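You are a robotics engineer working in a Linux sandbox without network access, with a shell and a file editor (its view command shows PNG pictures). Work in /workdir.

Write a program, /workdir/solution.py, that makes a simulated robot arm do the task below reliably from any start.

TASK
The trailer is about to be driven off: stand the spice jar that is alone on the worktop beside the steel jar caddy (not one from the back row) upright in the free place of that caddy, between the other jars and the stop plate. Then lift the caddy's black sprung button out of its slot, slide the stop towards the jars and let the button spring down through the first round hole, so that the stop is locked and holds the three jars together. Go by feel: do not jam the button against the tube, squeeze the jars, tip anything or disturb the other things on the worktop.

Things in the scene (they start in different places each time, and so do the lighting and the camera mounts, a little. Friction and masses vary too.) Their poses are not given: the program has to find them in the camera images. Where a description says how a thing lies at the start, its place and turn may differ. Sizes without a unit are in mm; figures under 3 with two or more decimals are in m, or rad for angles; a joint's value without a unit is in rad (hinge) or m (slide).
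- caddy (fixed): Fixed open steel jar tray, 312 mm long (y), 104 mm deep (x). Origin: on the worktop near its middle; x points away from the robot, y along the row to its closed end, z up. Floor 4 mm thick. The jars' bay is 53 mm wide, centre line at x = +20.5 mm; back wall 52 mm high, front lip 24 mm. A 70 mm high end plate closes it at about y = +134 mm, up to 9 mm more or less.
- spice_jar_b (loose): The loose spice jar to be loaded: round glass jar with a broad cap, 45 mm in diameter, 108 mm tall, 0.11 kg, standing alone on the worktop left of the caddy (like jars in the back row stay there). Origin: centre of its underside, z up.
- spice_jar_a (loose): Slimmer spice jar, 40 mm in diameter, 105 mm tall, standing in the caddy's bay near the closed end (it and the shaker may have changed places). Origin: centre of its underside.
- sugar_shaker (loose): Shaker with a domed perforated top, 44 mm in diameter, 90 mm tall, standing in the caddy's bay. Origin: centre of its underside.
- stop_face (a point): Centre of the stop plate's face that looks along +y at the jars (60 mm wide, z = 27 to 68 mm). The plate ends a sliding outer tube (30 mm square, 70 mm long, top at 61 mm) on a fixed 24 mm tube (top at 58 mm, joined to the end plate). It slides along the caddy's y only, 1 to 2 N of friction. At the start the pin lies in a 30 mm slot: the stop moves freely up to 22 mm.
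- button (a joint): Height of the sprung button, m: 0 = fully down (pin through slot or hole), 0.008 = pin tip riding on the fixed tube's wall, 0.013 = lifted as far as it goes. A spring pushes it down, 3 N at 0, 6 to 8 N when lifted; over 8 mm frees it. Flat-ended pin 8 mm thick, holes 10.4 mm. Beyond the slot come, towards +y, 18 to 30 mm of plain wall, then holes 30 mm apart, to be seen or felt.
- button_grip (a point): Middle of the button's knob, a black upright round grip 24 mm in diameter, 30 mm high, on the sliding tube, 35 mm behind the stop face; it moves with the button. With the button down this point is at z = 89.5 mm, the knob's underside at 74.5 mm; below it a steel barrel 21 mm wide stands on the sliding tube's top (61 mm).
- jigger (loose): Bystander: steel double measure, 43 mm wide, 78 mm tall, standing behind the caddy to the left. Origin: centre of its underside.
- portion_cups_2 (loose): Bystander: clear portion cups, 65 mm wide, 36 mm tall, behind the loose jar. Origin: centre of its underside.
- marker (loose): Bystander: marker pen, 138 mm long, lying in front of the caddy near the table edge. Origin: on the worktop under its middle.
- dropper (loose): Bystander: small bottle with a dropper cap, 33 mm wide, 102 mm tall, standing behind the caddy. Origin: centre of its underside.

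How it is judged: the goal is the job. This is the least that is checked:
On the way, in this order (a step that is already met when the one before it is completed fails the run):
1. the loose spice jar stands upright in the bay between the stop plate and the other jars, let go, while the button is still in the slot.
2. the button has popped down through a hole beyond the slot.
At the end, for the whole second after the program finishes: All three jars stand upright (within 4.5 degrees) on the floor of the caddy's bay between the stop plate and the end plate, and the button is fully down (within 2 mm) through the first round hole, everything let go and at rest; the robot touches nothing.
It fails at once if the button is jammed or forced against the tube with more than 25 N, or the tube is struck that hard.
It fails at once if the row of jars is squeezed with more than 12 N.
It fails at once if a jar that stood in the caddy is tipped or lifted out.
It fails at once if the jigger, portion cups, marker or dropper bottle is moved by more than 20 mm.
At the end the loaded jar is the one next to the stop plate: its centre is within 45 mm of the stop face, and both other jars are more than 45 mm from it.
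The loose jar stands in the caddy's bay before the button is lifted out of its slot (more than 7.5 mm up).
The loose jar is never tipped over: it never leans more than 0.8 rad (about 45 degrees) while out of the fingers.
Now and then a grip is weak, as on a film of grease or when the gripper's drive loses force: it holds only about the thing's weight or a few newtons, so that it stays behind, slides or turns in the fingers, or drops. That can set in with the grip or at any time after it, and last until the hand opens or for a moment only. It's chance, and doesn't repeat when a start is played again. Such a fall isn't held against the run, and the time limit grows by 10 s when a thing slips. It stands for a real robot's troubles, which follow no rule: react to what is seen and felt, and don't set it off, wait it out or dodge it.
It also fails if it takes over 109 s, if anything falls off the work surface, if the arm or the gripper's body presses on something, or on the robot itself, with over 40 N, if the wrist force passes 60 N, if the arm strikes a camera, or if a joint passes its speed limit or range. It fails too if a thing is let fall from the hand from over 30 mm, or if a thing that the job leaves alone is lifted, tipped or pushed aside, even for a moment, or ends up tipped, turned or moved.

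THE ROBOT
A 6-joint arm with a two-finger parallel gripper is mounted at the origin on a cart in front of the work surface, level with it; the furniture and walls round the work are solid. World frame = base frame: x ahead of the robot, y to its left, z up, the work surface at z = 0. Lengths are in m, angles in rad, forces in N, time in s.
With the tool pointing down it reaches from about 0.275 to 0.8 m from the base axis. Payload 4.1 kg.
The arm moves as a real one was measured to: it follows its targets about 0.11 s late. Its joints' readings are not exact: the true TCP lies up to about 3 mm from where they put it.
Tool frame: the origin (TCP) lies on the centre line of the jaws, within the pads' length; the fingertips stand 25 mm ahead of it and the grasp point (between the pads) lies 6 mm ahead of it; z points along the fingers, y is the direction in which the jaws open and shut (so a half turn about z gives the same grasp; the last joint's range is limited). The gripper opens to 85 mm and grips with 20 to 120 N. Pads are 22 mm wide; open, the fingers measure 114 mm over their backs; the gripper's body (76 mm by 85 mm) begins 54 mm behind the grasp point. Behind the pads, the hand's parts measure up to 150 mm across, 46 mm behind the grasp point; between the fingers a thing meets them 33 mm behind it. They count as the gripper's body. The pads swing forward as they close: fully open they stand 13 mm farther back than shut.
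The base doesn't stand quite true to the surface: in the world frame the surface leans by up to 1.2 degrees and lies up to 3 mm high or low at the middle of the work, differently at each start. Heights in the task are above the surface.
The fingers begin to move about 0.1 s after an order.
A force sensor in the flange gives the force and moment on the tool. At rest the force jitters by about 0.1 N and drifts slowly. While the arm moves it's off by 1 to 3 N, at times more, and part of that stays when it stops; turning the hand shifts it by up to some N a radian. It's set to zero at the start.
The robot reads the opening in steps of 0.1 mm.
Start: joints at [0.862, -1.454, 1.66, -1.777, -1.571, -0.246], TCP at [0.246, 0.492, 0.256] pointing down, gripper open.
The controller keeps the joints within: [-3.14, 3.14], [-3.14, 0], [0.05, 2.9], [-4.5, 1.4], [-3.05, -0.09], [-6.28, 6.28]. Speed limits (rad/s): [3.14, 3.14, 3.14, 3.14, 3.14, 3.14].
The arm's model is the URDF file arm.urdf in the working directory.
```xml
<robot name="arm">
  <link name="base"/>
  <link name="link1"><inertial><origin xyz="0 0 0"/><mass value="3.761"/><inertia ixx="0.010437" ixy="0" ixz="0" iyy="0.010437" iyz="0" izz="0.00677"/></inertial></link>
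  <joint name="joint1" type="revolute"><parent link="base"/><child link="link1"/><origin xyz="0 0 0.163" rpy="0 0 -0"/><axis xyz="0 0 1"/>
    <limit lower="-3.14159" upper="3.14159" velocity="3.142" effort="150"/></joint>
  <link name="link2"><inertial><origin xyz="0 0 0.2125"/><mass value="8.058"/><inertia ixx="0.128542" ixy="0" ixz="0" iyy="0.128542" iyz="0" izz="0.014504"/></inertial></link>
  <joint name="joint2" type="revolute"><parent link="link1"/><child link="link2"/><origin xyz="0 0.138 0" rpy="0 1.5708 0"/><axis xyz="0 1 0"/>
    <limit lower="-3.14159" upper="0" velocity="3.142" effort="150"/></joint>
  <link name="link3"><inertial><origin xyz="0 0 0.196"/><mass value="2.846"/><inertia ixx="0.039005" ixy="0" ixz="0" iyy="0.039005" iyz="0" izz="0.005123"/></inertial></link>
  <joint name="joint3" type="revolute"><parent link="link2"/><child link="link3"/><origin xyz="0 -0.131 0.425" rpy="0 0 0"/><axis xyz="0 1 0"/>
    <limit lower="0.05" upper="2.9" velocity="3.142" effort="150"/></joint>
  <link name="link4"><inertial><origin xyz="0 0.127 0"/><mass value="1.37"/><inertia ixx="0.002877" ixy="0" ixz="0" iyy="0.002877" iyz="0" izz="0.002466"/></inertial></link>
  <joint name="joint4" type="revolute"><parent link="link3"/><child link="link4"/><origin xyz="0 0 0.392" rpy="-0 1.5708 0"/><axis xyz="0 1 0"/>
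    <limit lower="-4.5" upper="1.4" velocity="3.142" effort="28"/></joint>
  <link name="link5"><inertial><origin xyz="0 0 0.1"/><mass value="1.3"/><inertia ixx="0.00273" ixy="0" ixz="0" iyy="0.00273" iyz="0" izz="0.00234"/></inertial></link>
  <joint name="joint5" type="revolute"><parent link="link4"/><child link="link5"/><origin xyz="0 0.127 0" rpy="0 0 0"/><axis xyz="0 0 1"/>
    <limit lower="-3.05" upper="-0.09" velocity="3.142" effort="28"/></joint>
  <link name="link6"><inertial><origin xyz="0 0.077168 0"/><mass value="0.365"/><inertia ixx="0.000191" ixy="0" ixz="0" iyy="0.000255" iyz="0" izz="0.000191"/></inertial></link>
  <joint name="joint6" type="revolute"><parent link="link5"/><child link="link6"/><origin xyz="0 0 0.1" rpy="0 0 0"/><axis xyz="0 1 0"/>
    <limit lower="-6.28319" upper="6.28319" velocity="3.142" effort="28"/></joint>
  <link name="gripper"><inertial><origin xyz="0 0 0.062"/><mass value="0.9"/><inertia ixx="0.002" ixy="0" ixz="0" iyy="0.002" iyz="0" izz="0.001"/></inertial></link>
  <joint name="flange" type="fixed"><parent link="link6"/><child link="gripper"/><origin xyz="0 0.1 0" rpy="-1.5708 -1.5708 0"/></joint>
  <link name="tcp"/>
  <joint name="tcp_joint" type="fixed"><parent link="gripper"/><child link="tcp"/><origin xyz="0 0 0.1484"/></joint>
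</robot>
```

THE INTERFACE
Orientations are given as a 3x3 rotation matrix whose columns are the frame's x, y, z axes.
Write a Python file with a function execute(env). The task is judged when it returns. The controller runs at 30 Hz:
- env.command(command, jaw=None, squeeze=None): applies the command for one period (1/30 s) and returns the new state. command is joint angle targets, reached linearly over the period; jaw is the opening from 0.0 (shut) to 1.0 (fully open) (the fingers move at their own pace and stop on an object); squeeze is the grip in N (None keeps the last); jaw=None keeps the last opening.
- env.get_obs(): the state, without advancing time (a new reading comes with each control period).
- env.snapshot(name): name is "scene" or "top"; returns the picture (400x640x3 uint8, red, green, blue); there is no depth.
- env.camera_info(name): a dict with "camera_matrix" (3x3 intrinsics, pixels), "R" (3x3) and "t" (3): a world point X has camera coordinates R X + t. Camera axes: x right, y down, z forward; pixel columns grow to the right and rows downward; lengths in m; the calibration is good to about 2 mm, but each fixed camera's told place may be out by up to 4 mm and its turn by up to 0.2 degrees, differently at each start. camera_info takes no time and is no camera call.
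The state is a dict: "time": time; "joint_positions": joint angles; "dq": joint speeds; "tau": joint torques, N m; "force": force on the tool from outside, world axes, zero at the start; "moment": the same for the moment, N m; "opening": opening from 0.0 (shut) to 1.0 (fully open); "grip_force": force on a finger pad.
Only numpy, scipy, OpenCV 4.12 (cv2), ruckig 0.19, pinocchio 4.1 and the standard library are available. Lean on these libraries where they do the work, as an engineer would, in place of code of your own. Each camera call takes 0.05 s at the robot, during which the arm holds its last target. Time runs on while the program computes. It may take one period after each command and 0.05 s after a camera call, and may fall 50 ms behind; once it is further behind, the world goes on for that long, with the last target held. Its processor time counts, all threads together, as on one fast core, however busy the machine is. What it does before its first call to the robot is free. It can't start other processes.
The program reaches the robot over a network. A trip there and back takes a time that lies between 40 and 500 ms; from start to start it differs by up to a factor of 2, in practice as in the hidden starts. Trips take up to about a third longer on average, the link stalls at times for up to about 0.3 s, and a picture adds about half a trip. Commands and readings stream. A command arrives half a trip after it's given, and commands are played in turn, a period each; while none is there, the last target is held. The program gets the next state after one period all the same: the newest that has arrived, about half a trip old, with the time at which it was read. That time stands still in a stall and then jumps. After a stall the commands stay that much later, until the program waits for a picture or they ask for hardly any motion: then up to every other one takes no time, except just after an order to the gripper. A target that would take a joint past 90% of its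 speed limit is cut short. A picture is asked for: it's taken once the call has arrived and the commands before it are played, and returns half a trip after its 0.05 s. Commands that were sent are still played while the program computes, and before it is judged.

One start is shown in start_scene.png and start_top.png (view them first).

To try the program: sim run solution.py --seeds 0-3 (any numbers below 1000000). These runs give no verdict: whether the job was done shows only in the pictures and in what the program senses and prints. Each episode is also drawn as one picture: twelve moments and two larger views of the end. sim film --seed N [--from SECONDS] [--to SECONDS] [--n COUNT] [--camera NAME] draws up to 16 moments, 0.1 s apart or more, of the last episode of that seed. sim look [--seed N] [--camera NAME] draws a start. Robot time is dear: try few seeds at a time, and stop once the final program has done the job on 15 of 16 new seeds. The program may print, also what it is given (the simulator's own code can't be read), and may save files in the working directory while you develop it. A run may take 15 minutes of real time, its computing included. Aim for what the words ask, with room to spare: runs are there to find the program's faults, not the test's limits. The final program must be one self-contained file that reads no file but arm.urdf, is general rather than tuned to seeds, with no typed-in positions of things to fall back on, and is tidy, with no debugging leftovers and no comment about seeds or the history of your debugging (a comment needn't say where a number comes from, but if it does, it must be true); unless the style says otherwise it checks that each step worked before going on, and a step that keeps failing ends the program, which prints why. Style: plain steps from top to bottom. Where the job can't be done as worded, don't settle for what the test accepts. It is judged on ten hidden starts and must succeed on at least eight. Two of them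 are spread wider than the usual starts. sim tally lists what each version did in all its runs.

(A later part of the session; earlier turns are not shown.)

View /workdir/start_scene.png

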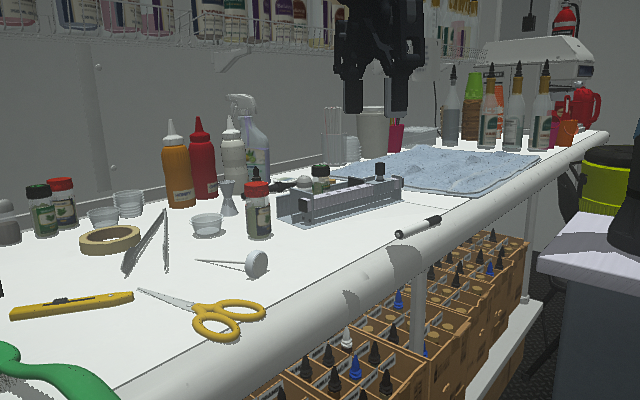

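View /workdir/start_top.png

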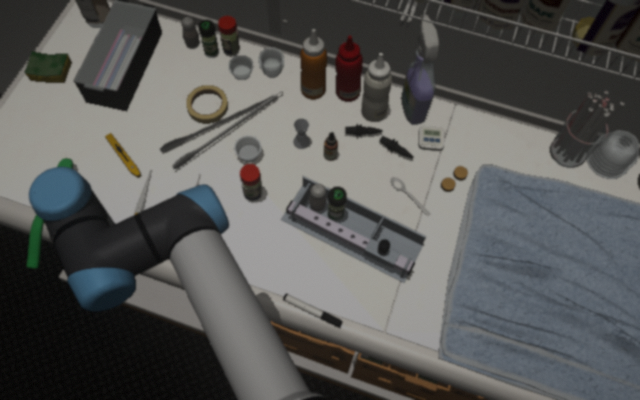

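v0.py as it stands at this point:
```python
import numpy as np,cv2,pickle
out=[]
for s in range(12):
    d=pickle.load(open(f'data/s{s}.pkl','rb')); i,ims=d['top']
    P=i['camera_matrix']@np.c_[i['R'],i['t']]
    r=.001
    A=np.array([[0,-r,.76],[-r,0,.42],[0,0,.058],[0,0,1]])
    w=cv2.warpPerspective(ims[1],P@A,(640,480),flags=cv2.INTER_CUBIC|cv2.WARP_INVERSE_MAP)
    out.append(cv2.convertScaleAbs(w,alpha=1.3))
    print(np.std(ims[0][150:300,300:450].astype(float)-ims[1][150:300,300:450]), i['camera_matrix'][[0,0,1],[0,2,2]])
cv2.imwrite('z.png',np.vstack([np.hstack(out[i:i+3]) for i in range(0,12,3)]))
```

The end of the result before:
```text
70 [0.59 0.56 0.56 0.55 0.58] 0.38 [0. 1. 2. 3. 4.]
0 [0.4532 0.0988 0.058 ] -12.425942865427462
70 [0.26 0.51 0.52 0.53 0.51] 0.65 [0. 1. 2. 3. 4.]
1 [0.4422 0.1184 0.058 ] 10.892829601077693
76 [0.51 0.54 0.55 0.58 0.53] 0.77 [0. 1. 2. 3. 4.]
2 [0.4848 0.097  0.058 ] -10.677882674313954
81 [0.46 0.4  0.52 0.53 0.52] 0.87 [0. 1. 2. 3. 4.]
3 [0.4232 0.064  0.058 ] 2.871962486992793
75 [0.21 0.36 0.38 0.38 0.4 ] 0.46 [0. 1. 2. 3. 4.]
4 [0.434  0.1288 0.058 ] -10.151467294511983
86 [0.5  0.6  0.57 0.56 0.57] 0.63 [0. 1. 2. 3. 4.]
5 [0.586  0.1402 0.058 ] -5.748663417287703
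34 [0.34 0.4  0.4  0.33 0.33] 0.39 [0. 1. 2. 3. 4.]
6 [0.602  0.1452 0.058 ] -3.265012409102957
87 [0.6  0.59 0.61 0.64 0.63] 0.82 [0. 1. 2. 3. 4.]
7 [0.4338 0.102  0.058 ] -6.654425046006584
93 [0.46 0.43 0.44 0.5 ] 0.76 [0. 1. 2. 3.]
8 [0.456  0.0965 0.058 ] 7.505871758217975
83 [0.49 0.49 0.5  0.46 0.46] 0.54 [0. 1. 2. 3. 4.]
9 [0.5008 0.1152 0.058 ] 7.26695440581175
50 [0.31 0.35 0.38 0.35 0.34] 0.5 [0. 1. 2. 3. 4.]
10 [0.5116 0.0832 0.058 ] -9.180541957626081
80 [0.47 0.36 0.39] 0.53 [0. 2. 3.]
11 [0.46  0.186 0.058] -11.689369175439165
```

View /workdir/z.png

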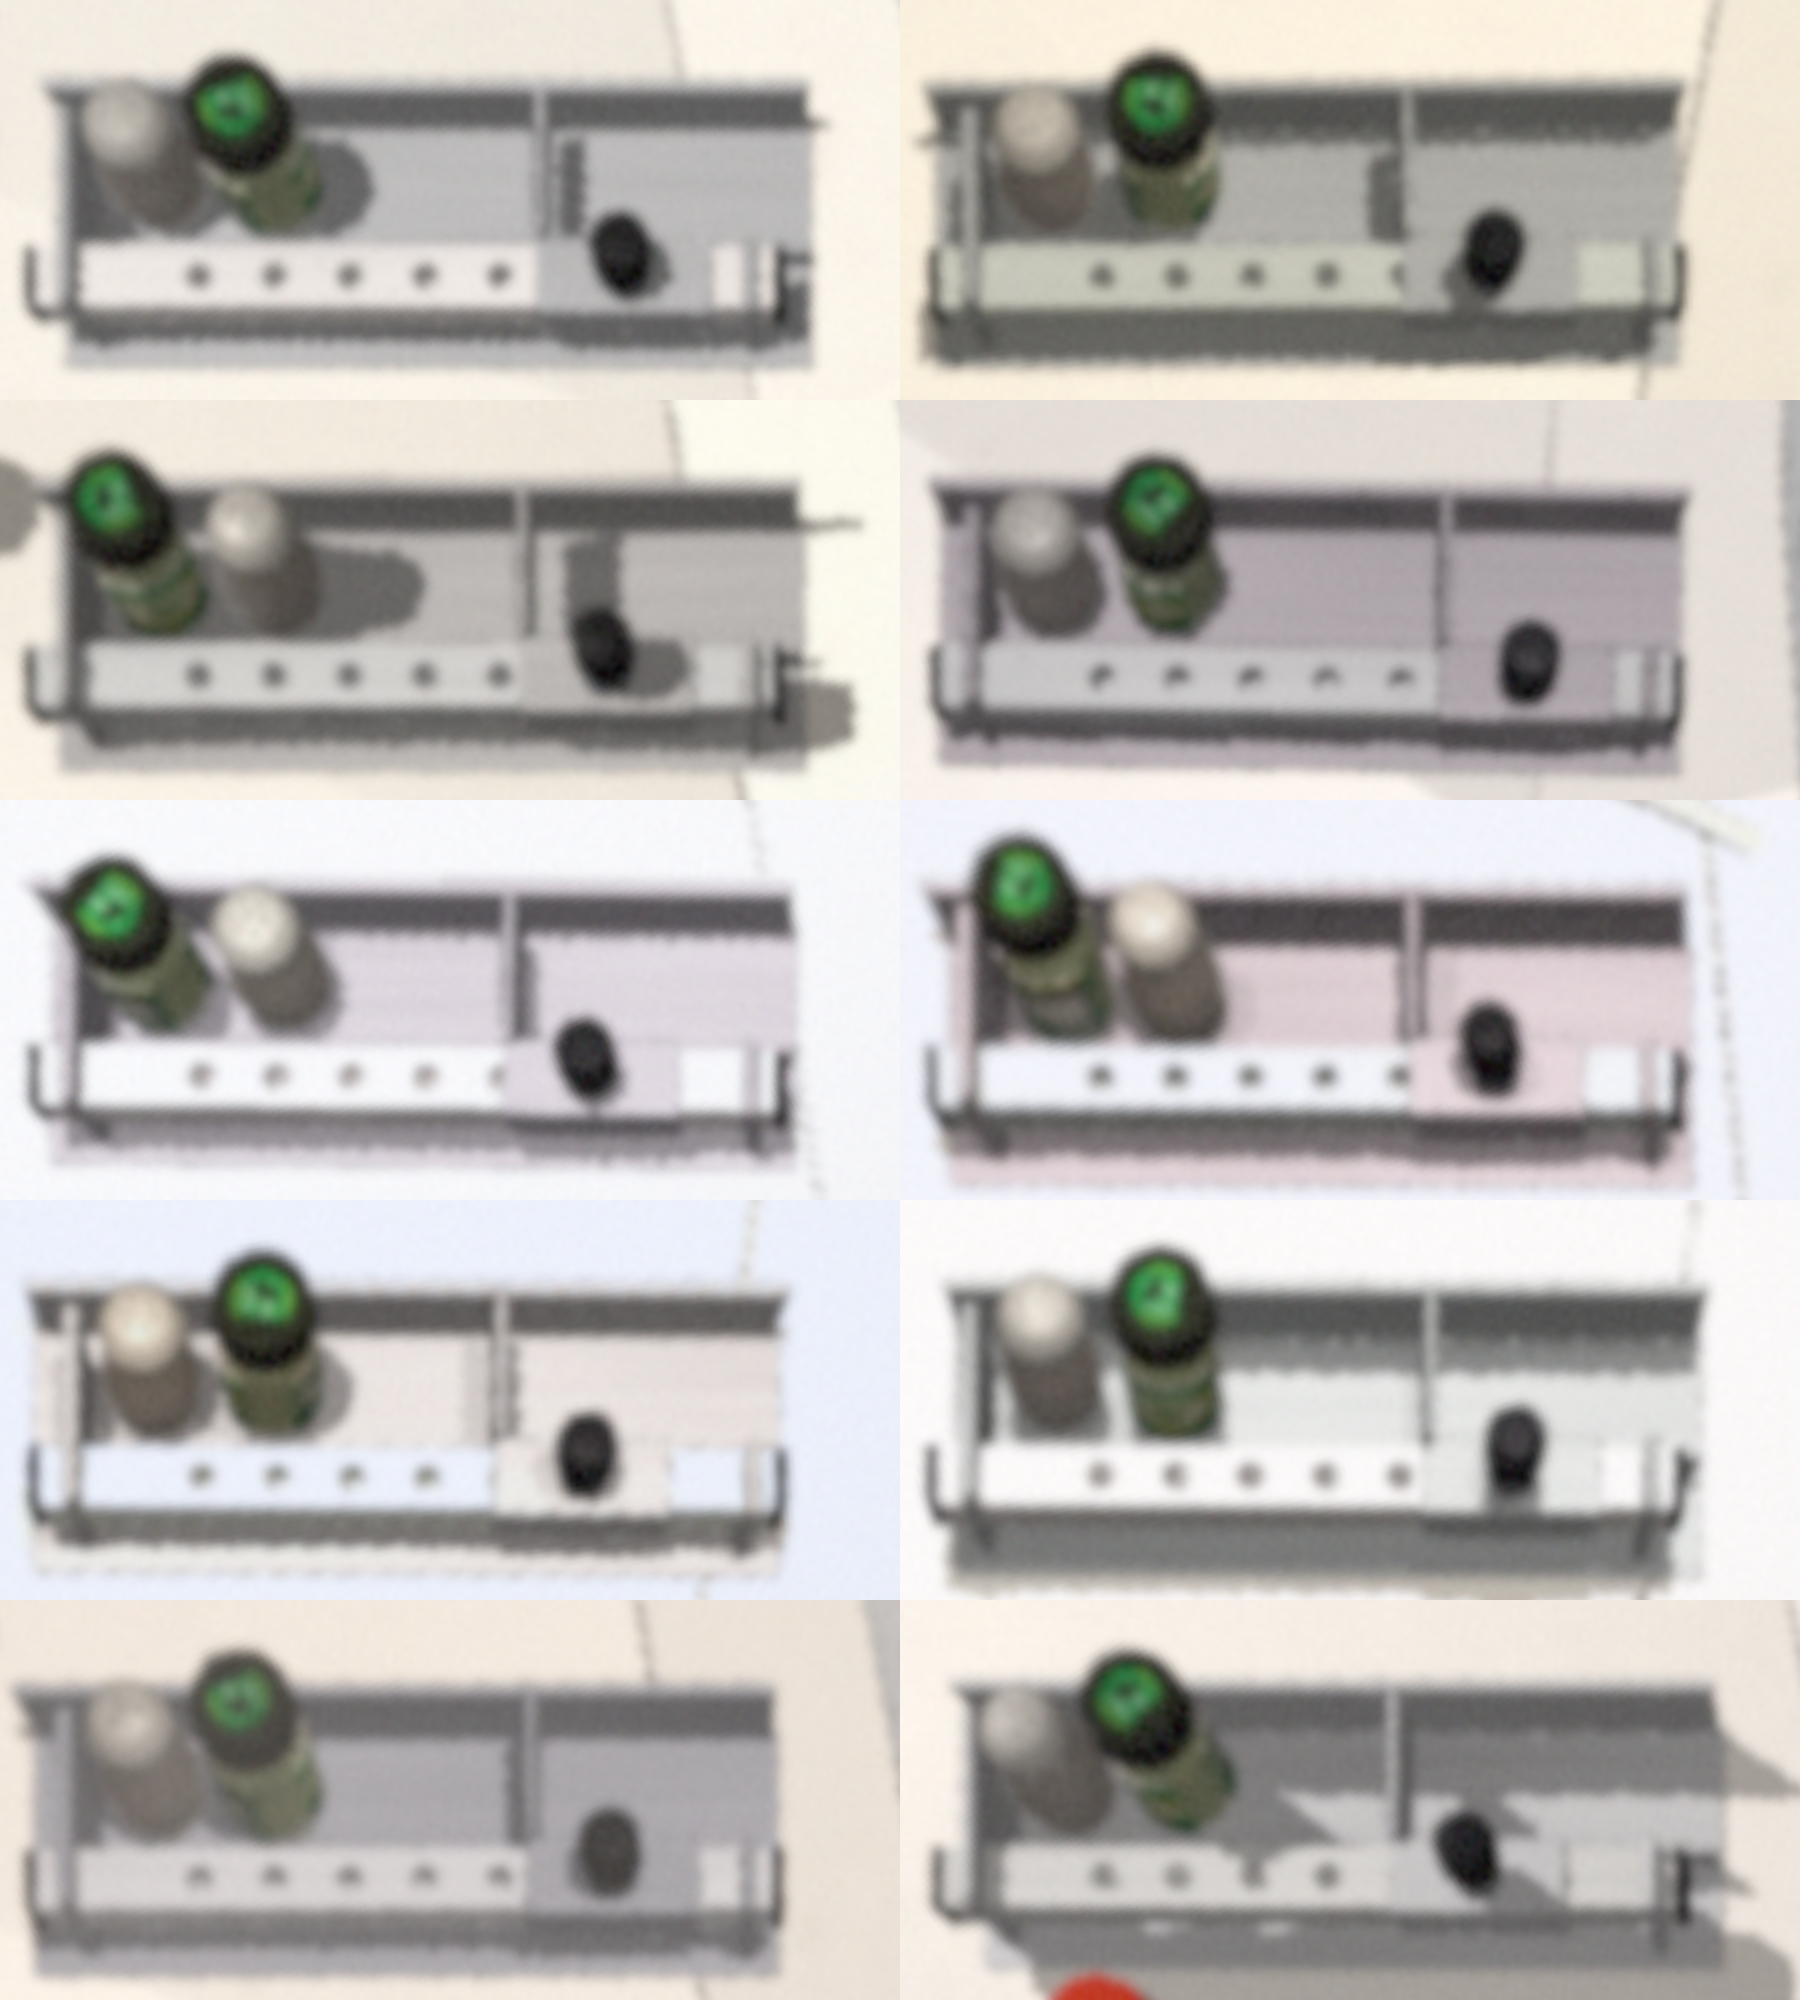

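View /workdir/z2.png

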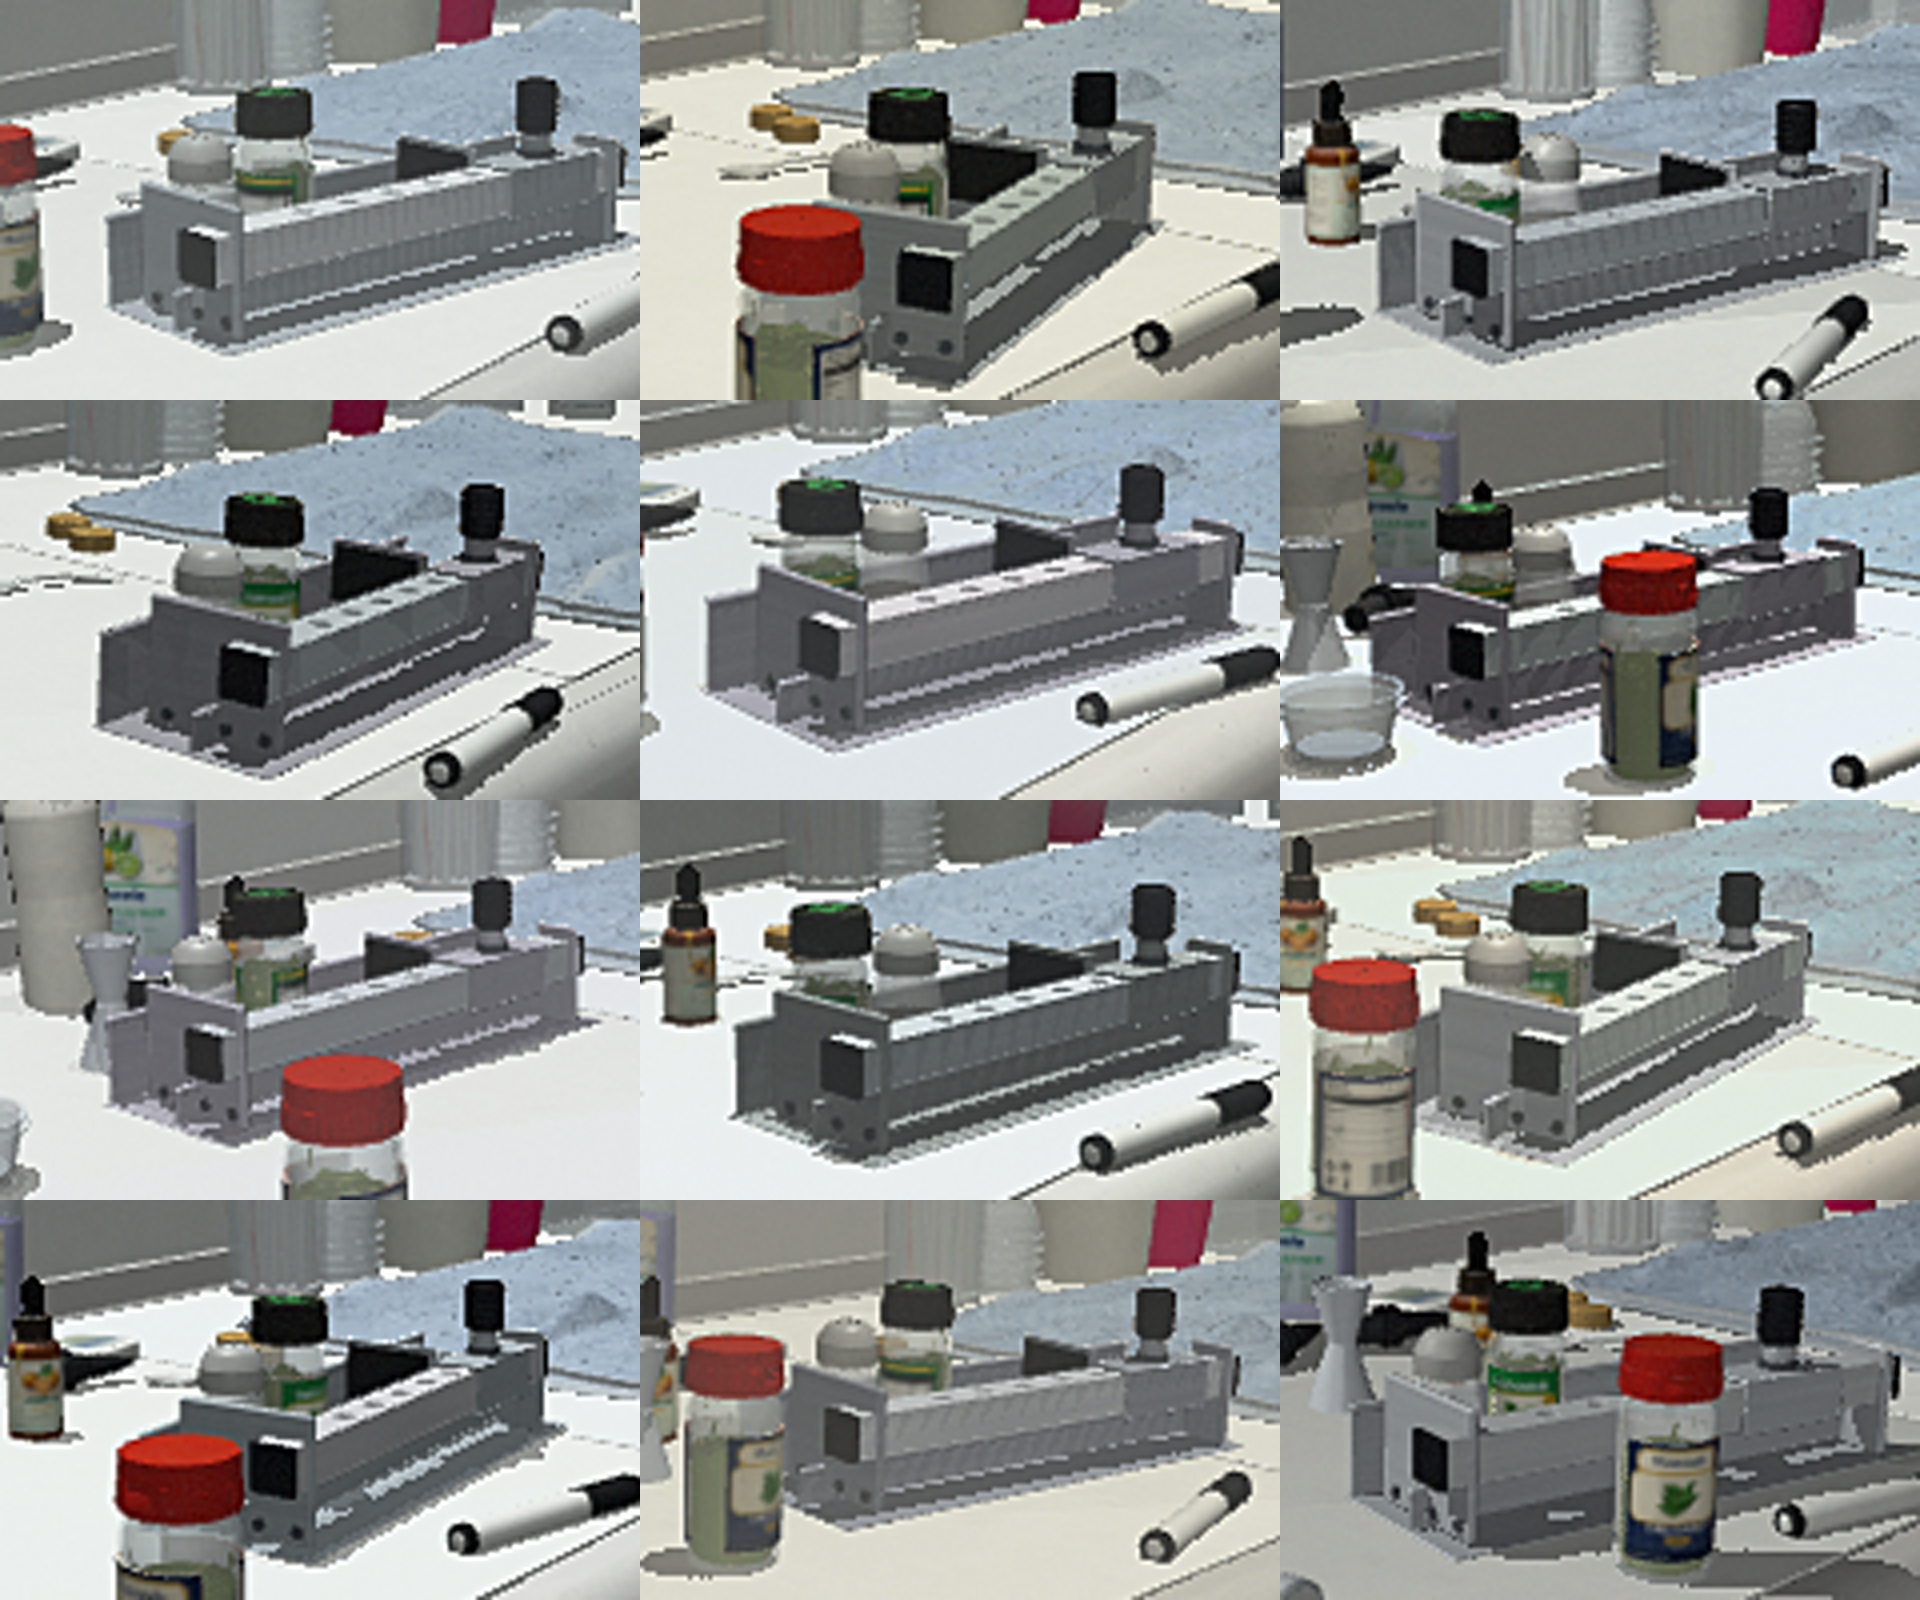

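```bash
cd /workdir; cat > part_head.py <<'E'
"""Load the loose spice jar into the caddy and lock the caddy's stop in its first hole."""
import cv2
import numpy as np
import pinocchio as pin
from ruckig import InputParameter, Ruckig, Trajectory
from scipy import ndimage
from scipy.spatial.transform import Rotation

DT = 1 / 30
UP = np.array([0.0, 0.0, 1.0])

# The caddy, in m. Its frame here has the task's axes, but the origin lies on the worktop
# under the first round hole.
TUBE_TOP, TUBE_HALF_WIDTH = 0.058, 0.012
TUBE_ENDS_Y = (-0.112, 0.188)
HOLE_PITCH = 0.030
BAY_X, BAY_WIDTH, FLOOR = 0.0505, 0.053, 0.004
END_PLATE_Y = 0.168
KNOB_RADIUS, KNOB_HEIGHT, KNOB_Z = 0.012, 0.030, 0.0895
KNOB_TO_STOP = 0.035

# The jars, in m.
JAR_RADIUS, JAR_HEIGHT, CAP_HEIGHT = 0.0225, 0.108, 0.021
CAP_Z = JAR_HEIGHT - CAP_HEIGHT / 2
SLIM_RADIUS, SLIM_HEIGHT = 0.020, 0.105
SHAKER_RADIUS = 0.022


class Failed(Exception):
    """A step did not work; the message says why."""

E
cat > part_vis.py <<'E'

# ---------------------------------------------------------------- seeing

class View:
    """One picture and the calibration of its camera."""

    def __init__(self, env, name):
        info = env.camera_info(name)
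        self.P = info["camera_matrix"] @ np.c_[info["R"], info["t"]]
        self.centre = -np.transpose(info["R"]) @ info["t"]
        r, g, b = cv2.split(env.snapshot(name).astype(np.float32))
        self.grey = (r + g + b) / 3
        self.red = (r - np.maximum(g, b) - np.abs(g - b)) / (r + 15)
        self.green = (g - np.maximum(r, b)) / (g + 15)

    def project(self, points):
        h = points @ self.P[:, :3].T + self.P[:, 3]
        return h[..., :2] / h[..., 2:]

    def ray(self, pixel):
        d = np.linalg.solve(self.P[:, :3], [*pixel, 1.0])
        return d / np.linalg.norm(d)

    def at_height(self, pixel, z):
        d = self.ray(pixel)
        return self.centre + d * (z - self.centre[2]) / d[2]

    def fit_cylinder(self, image, centre, radius, height, reach):
        """Shift an upright cylinder's outline onto a bright patch of the image, by up to
        `reach` pixels. Returns the pixel of its centre and the contrast across the outline."""
        a = np.linspace(0, 2 * np.pi, 48, endpoint=False)
        ring = centre + radius * np.c_[np.cos(a), np.sin(a), 0 * a]
        rims = self.project(np.r_[ring + UP * height / 2, ring - UP * height / 2])
        hull = cv2.convexHull(rims.astype(np.float32))[:, 0]
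        hull = np.r_[hull, hull[:1]]
        arc = np.r_[0, np.cumsum(np.linalg.norm(np.diff(hull, axis=0), axis=1))]
        outline = np.transpose([np.interp(a / (2 * np.pi) * arc[-1], arc, c) for c in hull.T])
        outward = (np.roll(outline, -1, 0) - np.roll(outline, 1, 0))[:, ::-1] * [1, -1]
        outward /= np.linalg.norm(outward, axis=1, keepdims=True)
        shift = np.zeros(2)
        for steps in (np.arange(-reach, reach + 1), np.linspace(-1, 1, 15)):
            shifts = shift + grid(steps, steps)
            edge = outline + shifts[:, None]
            contrast = (sample(image, edge - outward) - sample(image, edge + outward)).mean(1)
            shift = shifts[contrast.argmax()]
        return self.project(centre) + shift, contrast.max()

    def blackness(self, near):
        """An image that is 1 on the blackest thing near a point and 0 on greys and shadows."""
        around = np.arange(-8, 9)
        patch = sample(self.grey, self.project(near) + grid(around, around))
        black, light = np.percentile(patch, [5, 85])
        return np.clip(1 - (self.grey - black) / (0.7 * (light - black) + 1), 0, 1)


class Caddy:
    """The caddy's frame in the world."""

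    def __init__(self, origin, along):
        self.origin = origin
        self.y = along / np.linalg.norm(along)
        self.x = np.cross(self.y, UP)
        self.axes = np.array([self.x, self.y, UP])

    def world(self, point):
        return self.origin + np.asarray(point) @ self.axes

    def local(self, point):
        return (point - self.origin) @ self.axes.T


def grid(*axes):
    return np.stack(np.meshgrid(*axes, indexing="ij"), -1).reshape(-1, len(axes))


def sample(image, pixels):
    return ndimage.map_coordinates(image, [pixels[..., 1], pixels[..., 0]], order=1, mode="nearest")


def triangulate(sightings, height):
    """The point that best fits the (view, pixel) sightings and its expected height."""
    A, b = np.outer(UP, UP), UP * height
    for view, pixel in sightings:
        d = view.ray(pixel)
        across = np.eye(3) - np.outer(d, d)
        A, b = A + across, b + across @ view.centre
    return np.linalg.solve(A, b)


def find_hole_row(top):
    """The best row of dark dots at the holes' pitch: one of its dots, and its direction."""
    corner, mm = np.array([0.25, -0.40, TUBE_TOP]), 0.001
    plane = np.array([[mm, 0, corner[0]], [0, mm, corner[1]], [0, 0, corner[2]], [0, 0, 1]])
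    plan = cv2.warpPerspective(np.log(top.grey + 10), top.P @ plane, (550, 900),
                               flags=cv2.INTER_CUBIC | cv2.WARP_INVERSE_MAP)
    plan = cv2.GaussianBlur(plan, (0, 0), 1.2)
    ring = cv2.circle(np.zeros((15, 15), np.uint8), (7, 7), 7, 1)
    depth = cv2.erode(plan, ring) - plan
    v, u = np.nonzero((depth == cv2.dilate(depth, np.ones((11, 11)))) & (depth > 0.06))
    dots, weight = corner + mm * np.c_[u, v, 0 * u], np.minimum(depth[v, u], 0.4)
    best, row = 0, None
    gaps = dots[None] - dots[:, None]
    two_apart = np.abs(np.linalg.norm(gaps, axis=2) - 2 * HOLE_PITCH) < 0.003
    for i, j in zip(*np.nonzero(two_apart & (gaps[..., 1] > HOLE_PITCH))):
        pitch = gaps[i, j] / 2
        k = np.round(gaps[i] @ pitch / (pitch @ pitch))
        on = (np.linalg.norm(gaps[i] - np.outer(k, pitch), axis=1) < 0.003) & (np.abs(k - 1) < 4)
        if on.sum() >= 3 and weight[on].sum() > best:
            best, row = weight[on].sum(), np.polyfit(k[on] - 1, dots[on], 1, w=weight[on])
    if row is None:
        raise Failed("the caddy's row of holes is not to be seen")
    return row[1], row[0]


def find_caddy(top):
    """The caddy's frame as the top camera sees it."""
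    hole, along = find_hole_row(top)
    caddy = Caddy(hole * [1, 1, 0], along)

    def grey(points):
        return np.log(sample(top.grey, top.project(caddy.world(points))) + 10)

    # The tube's black end caps tell which hole is the first.
    def end_caps(first):
        score = 0
        for end in TUBE_ENDS_Y:
            cap = grid([-0.008, 0, 0.008], first + end + np.linspace(-0.004, 0.004, 9), [TUBE_TOP])
            line = np.minimum(grey(cap + [0, 0.006, 0]), grey(cap - [0, 0.006, 0])) - grey(cap)
            score += line.reshape(3, -1).min(0).max()
        return score

    caddy.origin = caddy.world([0, max(-HOLE_PITCH * np.arange(5), key=end_caps), 0])

    # The tube's front edge, light above and dark below, gives the exact line.
    y = np.linspace(0.015, END_PLATE_Y - 0.010, 60)
    lines = grid(np.linspace(-0.004, 0.004, 33), np.linspace(-0.03, 0.03, 41))
    x = lines[:, :1] + lines[:, 1:] * y - TUBE_HALF_WIDTH
    edge = np.stack(np.broadcast_arrays(x, y, TUBE_TOP), -1)
    step = np.exp(grey(edge + [0.002, 0, 0])) - np.exp(grey(edge - [0.002, 0, 0]))
    offset, slope = lines[step.mean(1).argmax()]
    return Caddy(caddy.world([offset, 0, 0]), caddy.y + slope * caddy.x)


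def find_knob(top, scene, caddy):
    """The knob's middle: as the top camera alone places it, and as both cameras do."""
    track = caddy.world(grid([0], np.arange(-0.075, 0.040, 0.002), [KNOB_Z]))
    guess = track[sample(cv2.blur(top.grey, (9, 9)), top.project(track)).argmin()]
    sightings = []
    for view, reach in ((top, 3), (scene, 7)):
        pixel, contrast = view.fit_cylinder(view.blackness(guess), guess,
                                            KNOB_RADIUS, KNOB_HEIGHT, reach)
        print('knob',round(contrast,2),(pixel-view.project(guess)).round(1)) #DBG
        if contrast > 0.3:
            sightings.append((view, pixel))
        elif view is top:
            raise Failed("the button's knob is not to be seen")
    return top.at_height(sightings[0][1], KNOB_Z), triangulate(sightings, KNOB_Z)


def find_row_end(top, caddy):
    """The caddy y at which the two jars that stand in the bay begin."""
    lids = grid(BAY_X + np.arange(-0.024, 0.025, 0.002), np.arange(0.05, END_PLATE_Y, 0.002),
                [FLOOR + SLIM_HEIGHT])
    green = sample(top.green, top.project(caddy.world(lids)))
    if green.max() < 0.1:
        raise Failed("the green-topped jar is not to be seen in the caddy")
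    slim_y = lids[green > green.max() / 2, 1].mean()
    print('slim',lids[green > green.max() / 2].mean(0).round(4),green.max()) #DBG
    if slim_y + SLIM_RADIUS < END_PLATE_Y - 1.5 * SHAKER_RADIUS:
        return slim_y - SLIM_RADIUS

    # The shaker is the nearer one: look for the edge of its flank against the floor.
    touching = slim_y - SLIM_RADIUS - SHAKER_RADIUS
    side = np.cross(caddy.world([BAY_X, touching, 0]) - top.centre, UP)
    side /= np.linalg.norm(side)
    places = touching + np.arange(-0.014, 0.002, 0.0005)
    flank = caddy.world(grid([BAY_X], places, np.linspace(0.015, 0.07, 12))) + SHAKER_RADIUS * side
    step = (sample(top.grey, top.project(flank + 0.002 * side))
            - sample(top.grey, top.project(flank - 0.002 * side)))
    return places[np.abs(step).reshape(len(places), -1).sum(1).argmax()] - SHAKER_RADIUS


def find_red_caps(top, scene):
    """The middles of all red caps of upright jars that both cameras see."""
    _, _, stats, centroids = cv2.connectedComponentsWithStats((top.red > 0.3).astype(np.uint8))
    caps = []
    for area, centroid in zip(stats[1:, cv2.CC_STAT_AREA], centroids[1:]):
        if 150 < area < 700:
            guess = top.at_height(centroid, CAP_Z)
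            fits = [view.fit_cylinder(np.clip(view.red, 0, 0.5), guess, JAR_RADIUS, CAP_HEIGHT, 9)
                    for view in (top, scene)]
            print('cap',area,guess.round(4),[(round(c,2),(p-v.project(guess)).round(1)) for (p,c),v in zip(fits,(top,scene))]) #DBG
            if min(contrast for _, contrast in fits) > 0.1:
                caps.append(triangulate([(top, fits[0][0]), (scene, fits[1][0])], CAP_Z))
    return caps

E
cat > tv.py <<'E'
import pickle,time,sys
exec(open('part_head.py').read()+open('part_vis.py').read())
np.set_printoptions(suppress=True,precision=4)
class Env:
    def __init__(s,f): s.d=pickle.load(open(f,'rb'))
    def camera_info(s,n): return s.d[n][0]
    def snapshot(s,n): return s.d[n][1][0]
out=[]
for s in range(12):
    e=Env(f'data/s{s}.pkl'); t=time.process_time(); top,sc=View(e,'top'),View(e,'scene')
    c=find_caddy(top); k1,k2=find_knob(top,sc,c); r=find_row_end(top,c); caps=find_red_caps(top,sc)
    print('==',s,c.origin,np.degrees(np.arcsin(c.x[1])).round(2),'knob',c.local(k1),k2-k1,'row',round(r,4),[c.local(x) for x in caps],round(time.process_time()-t,2))
    u,v=top.project(c.world([.02,.04,.05])).astype(int)-[90,55]
    im=cv2.resize(e.snapshot('top')[v:v+110,u:u+170,::-1],None,fx=4,fy=4,interpolation=cv2.INTER_CUBIC)
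    def L(*p): cv2.polylines(im,[((top.project(c.world(p))-[u,v]+.5)*4*16-8).astype(np.int32)],False,(0,0,255),1,cv2.LINE_AA,4)
    w=BAY_X+.0265
    L([w,-.11,.004],[w,-.06,.004]);L([w,-.11,.052],[w,-.06,.052]);L([.03,r,.004],[.07,r,.004]);L([-.012,.168,.058],[.012,.168,.058]);L([-.012,0,.058],[.012,0,.058])
    out.append(im)
cv2.imwrite('z.png',np.vstack([np.hstack(out[i:i+3]) for i in range(0,12,3)]))
E
python3 tv.py
```

View /workdir/z.png

```text
knob 0.55 [0.  1.1]
knob 0.73 [2.9 1.3]
slim [0.0488 0.0972 0.109 ] 0.48680934
cap 291 [0.9557 0.6062 0.0975] [(np.float32(0.38), array([ 0. , -0.1])), (np.float32(0.39), array([ 5.4, -1.9]))]
cap 352 [0.5751 0.3389 0.0975] [(np.float32(0.36), array([ 0. , -0.1])), (np.float32(0.43), array([ 4.1, -0.6]))]
== 0 [0.4525 0.0992 0.    ] -12.43 knob [-0.0021 -0.0522  0.0895] [-0.0018 -0.0007 -0.001 ] row 0.0772 [array([0.3796, 0.5973, 0.1   ]), array([0.0655, 0.2568, 0.0987])] 0.1
knob 0.53 [-0.6  0.7]
knob 0.69 [-1.3  1. ]
slim [0.0513 0.0948 0.109 ] 0.5240714
cap 271 [0.9371 0.6047 0.0975] [(np.float32(0.29), array([-0.1, -1.4])), (np.float32(0.39), array([-1. ,  4.3]))]
cap 383 [0.3713 0.4311 0.0975] [(np.float32(0.33), array([ 0. , -0.1])), (np.float32(0.42), array([ 0.4, -0.4]))]
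== 1 [ 0.442   0.1177 -0.    ] 11.14 knob [-0.0017 -0.034   0.0895] [ 0.0019  0.001  -0.0012] row 0.0748 [array([0.585 , 0.3839, 0.0935]), array([-0.0089,  0.3209,  0.0979])] 0.04
knob 0.47 [-0.3 -0.1]
knob 0.74 [0.4 4.9]
slim [0.05   0.1444 0.109 ] 0.492086
cap 284 [0.9571 0.6097 0.0975] [(np.float32(0.38), array([0. , 0.1])), (np.float32(0.42), array([ 4. , -0.1]))]
cap 316 [0.6164 0.3526 0.0975] [(np.float32(0.32), array([-0.1, -0.1])), (np.float32(0.47), array([1.6, 2.6]))]
== 2 [0.4845 0.0973 0.    ] -10.58 knob [-0.     -0.0443  0.0895] [-0.0004  0.0003 -0.005 ] row 0.0769 [array([0.3681, 0.5861, 0.0983]), array([0.0819, 0.2746, 0.0956])] 0.03
knob 0.58 [0.1 1. ]
knob 0.71 [-1.7  2.3]
slim [0.0524 0.0953 0.109 ] 0.48633003
cap 287 [0.9489 0.6061 0.0975] [(np.float32(0.37), array([0. , 0.1])), (np.float32(0.42), array([ 0.3, -3.4]))]
cap 330 [0.5531 0.423  0.0975] [(np.float32(0.31), array([ 0. , -0.1])), (np.float32(0.48), array([-2.9,  0.9]))]
== 3 [0.4202 0.0638 0.    ] 2.08 knob [-0.0019 -0.0498  0.0895] [ 0.0029  0.0013 -0.003 ] row 0.0753 [array([0.5462, 0.5217, 0.1008]), array([0.1483, 0.3564, 0.0963])] 0.03
knob 0.58 [-0.1  1. ]
knob 0.66 [-1.9 -3. ]
slim [0.0501 0.1437 0.109 ] 0.51701945
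cap 290 [0.9395 0.6004 0.0975] [(np.float32(0.36), array([-0.1,  0. ])), (np.float32(0.39), array([-4.4,  1.6]))]
cap 360 [0.5545 0.3717 0.0975] [(np.float32(0.37), array([-0.1,  0. ])), (np.float32(0.41), array([-1.9, -1.4]))]
== 4 [0.4325 0.1292 0.    ] -10.54 knob [-0.002  -0.0377  0.0895] [0.0029 0.0009 0.0026] row 0.0747 [array([0.4147, 0.5612, 0.0953]), array([0.0767, 0.2621, 0.0984])] 0.03
knob 0.54 [-0.4  1. ]
knob 0.62 [-3.3  1.3]
slim [0.0519 0.1385 0.109 ] 0.5123818
cap 282 [0.948  0.6031 0.0975] [(np.float32(0.37), array([0., 0.])), (np.float32(0.4), array([-1.6, -1.7]))]
cap 356 [0.4917 0.3135 0.0975] [(np.float32(0.38), array([0., 0.])), (np.float32(0.47), array([-2.7, -0.3]))]
== 5 [0.5843 0.1403 0.    ] -5.92 knob [-0.0026 -0.039   0.0895] [ 0.0049  0.0028 -0.0022] row 0.076 [array([0.3145, 0.4988, 0.0989]), array([-0.1078,  0.1646,  0.0973])] 0.03
knob 0.59 [-0.6  1. ]
knob 0.72 [-0.7 -0.7]
slim [0.054  0.0905 0.109 ] 0.37080026
cap 274 [0.9469 0.6057 0.0975] [(np.float32(0.28), array([ 0. , -0.4])), (np.float32(0.4), array([-0.6,  0.1]))]
cap 364 [0.4055 0.4564 0.0975] [(np.float32(0.32), array([0.1, 0.3])), (np.float32(0.42), array([ 1.3, -4.6]))]
== 6 [ 0.601   0.1451 -0.    ] -3.13 knob [-0.0027 -0.0388  0.0895] [0.0017 0.0009 0.0006] row 0.0705 [array([0.3215, 0.4796, 0.0973]), array([-0.2128,  0.2978,  0.1006])] 0.03
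knob 0.58 [-0.6  1. ]
knob 0.67 [1.  3.1]
slim [0.0547 0.1451 0.109 ] 0.5146363
cap 301 [0.9572 0.6131 0.0975] [(np.float32(0.36), array([0. , 0.1])), (np.float32(0.39), array([ 7.3, -3.4]))]
cap 347 [0.63   0.3    0.0975] [(np.float32(0.34), array([ 0. , -0.1])), (np.float32(0.44), array([2.6, 0.1]))]
== 7 [0.4318 0.1024 0.    ] -7.08 knob [-0.0024 -0.0467  0.0895] [ 0.      0.0003 -0.0031] row 0.0756 [array([0.4526, 0.5629, 0.1019]), array([0.1703, 0.2183, 0.0979])] 0.03
knob 0.59 [-0.3  0.7]
knob 0.74 [-1.7 -1. ]
slim [0.0532 0.093  0.109 ] 0.5217648
cap 282 [0.9436 0.6028 0.0975] [(np.float32(0.37), array([ 0. , -0.1])), (np.float32(0.4), array([-2.3,  0.6]))]
cap 366 [0.4434 0.3852 0.0975] [(np.float32(0.38), array([0., 0.])), (np.float32(0.42), array([-1.7, -0.9]))]
== 8 [ 0.4542  0.0957 -0.    ] 7.17 knob [-0.0016 -0.0326  0.0895] [0.0025 0.0011 0.0006] row 0.073 [array([0.5514, 0.4441, 0.0965]), array([0.0268, 0.2892, 0.0978])] 0.03
knob 0.51 [-0.6  1. ]
knob 0.74 [2.7 0.9]
slim [0.0508 0.094  0.109 ] 0.52412695
cap 272 [0.9473 0.6026 0.0975] [(np.float32(0.37), array([ 0. , -0.1])), (np.float32(0.41), array([-0.7,  4.7]))]
cap 372 [0.387  0.4666 0.0975] [(np.float32(0.35), array([-0.1, -0.1])), (np.float32(0.48), array([5.3, 1.7]))]
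== 9 [ 0.4997  0.1151 -0.    ] 7.04 knob [-0.0025 -0.0443  0.0895] [-0.0021 -0.0009 -0.0003] row 0.074 [array([0.5065, 0.4305, 0.093 ]), array([-0.0723,  0.361 ,  0.0972])] 0.03
knob 0.63 [-0.4  0.7]
knob 0.74 [ 0.6 -0.1]
slim [0.0502 0.0959 0.109 ] 0.3580914
cap 279 [0.9481 0.6046 0.0975] [(np.float32(0.36), array([-0.1, -0.1])), (np.float32(0.37), array([0.4, 0.3]))]
cap 319 [0.5285 0.3567 0.0975] [(np.float32(0.27), array([-0.1,  0.1])), (np.float32(0.42), array([ 0.9, -1.3]))]
== 10 [0.5102 0.0835 0.    ] -9.07 knob [-0.0018 -0.0448  0.0895] [-0.     -0.      0.0003] row 0.0759 [array([0.3502, 0.5834, 0.0974]), array([-0.0259,  0.2719,  0.0988])] 0.04
knob 0.47 [0.3 1. ]
knob 0.71 [-2.7  1.9]
slim [0.0527 0.0967 0.109 ] 0.49472567
cap 289 [0.9361 0.6033 0.0975] [(np.float32(0.38), array([0., 0.])), (np.float32(0.42), array([-2.1,  1.9]))]
cap 396 [0.4078 0.3072 0.0975] [(np.float32(0.36), array([ 0. , -0.1])), (np.float32(0.47), array([-2.9,  2.7]))]
== 11 [ 0.4589  0.1854 -0.    ] -11.78 knob [-0.0015 -0.0326  0.0895] [ 0.0038  0.0023 -0.0027] row 0.0767 [array([0.3836, 0.5094, 0.0953]), array([-0.073 ,  0.1114,  0.0947])] 0.03
```

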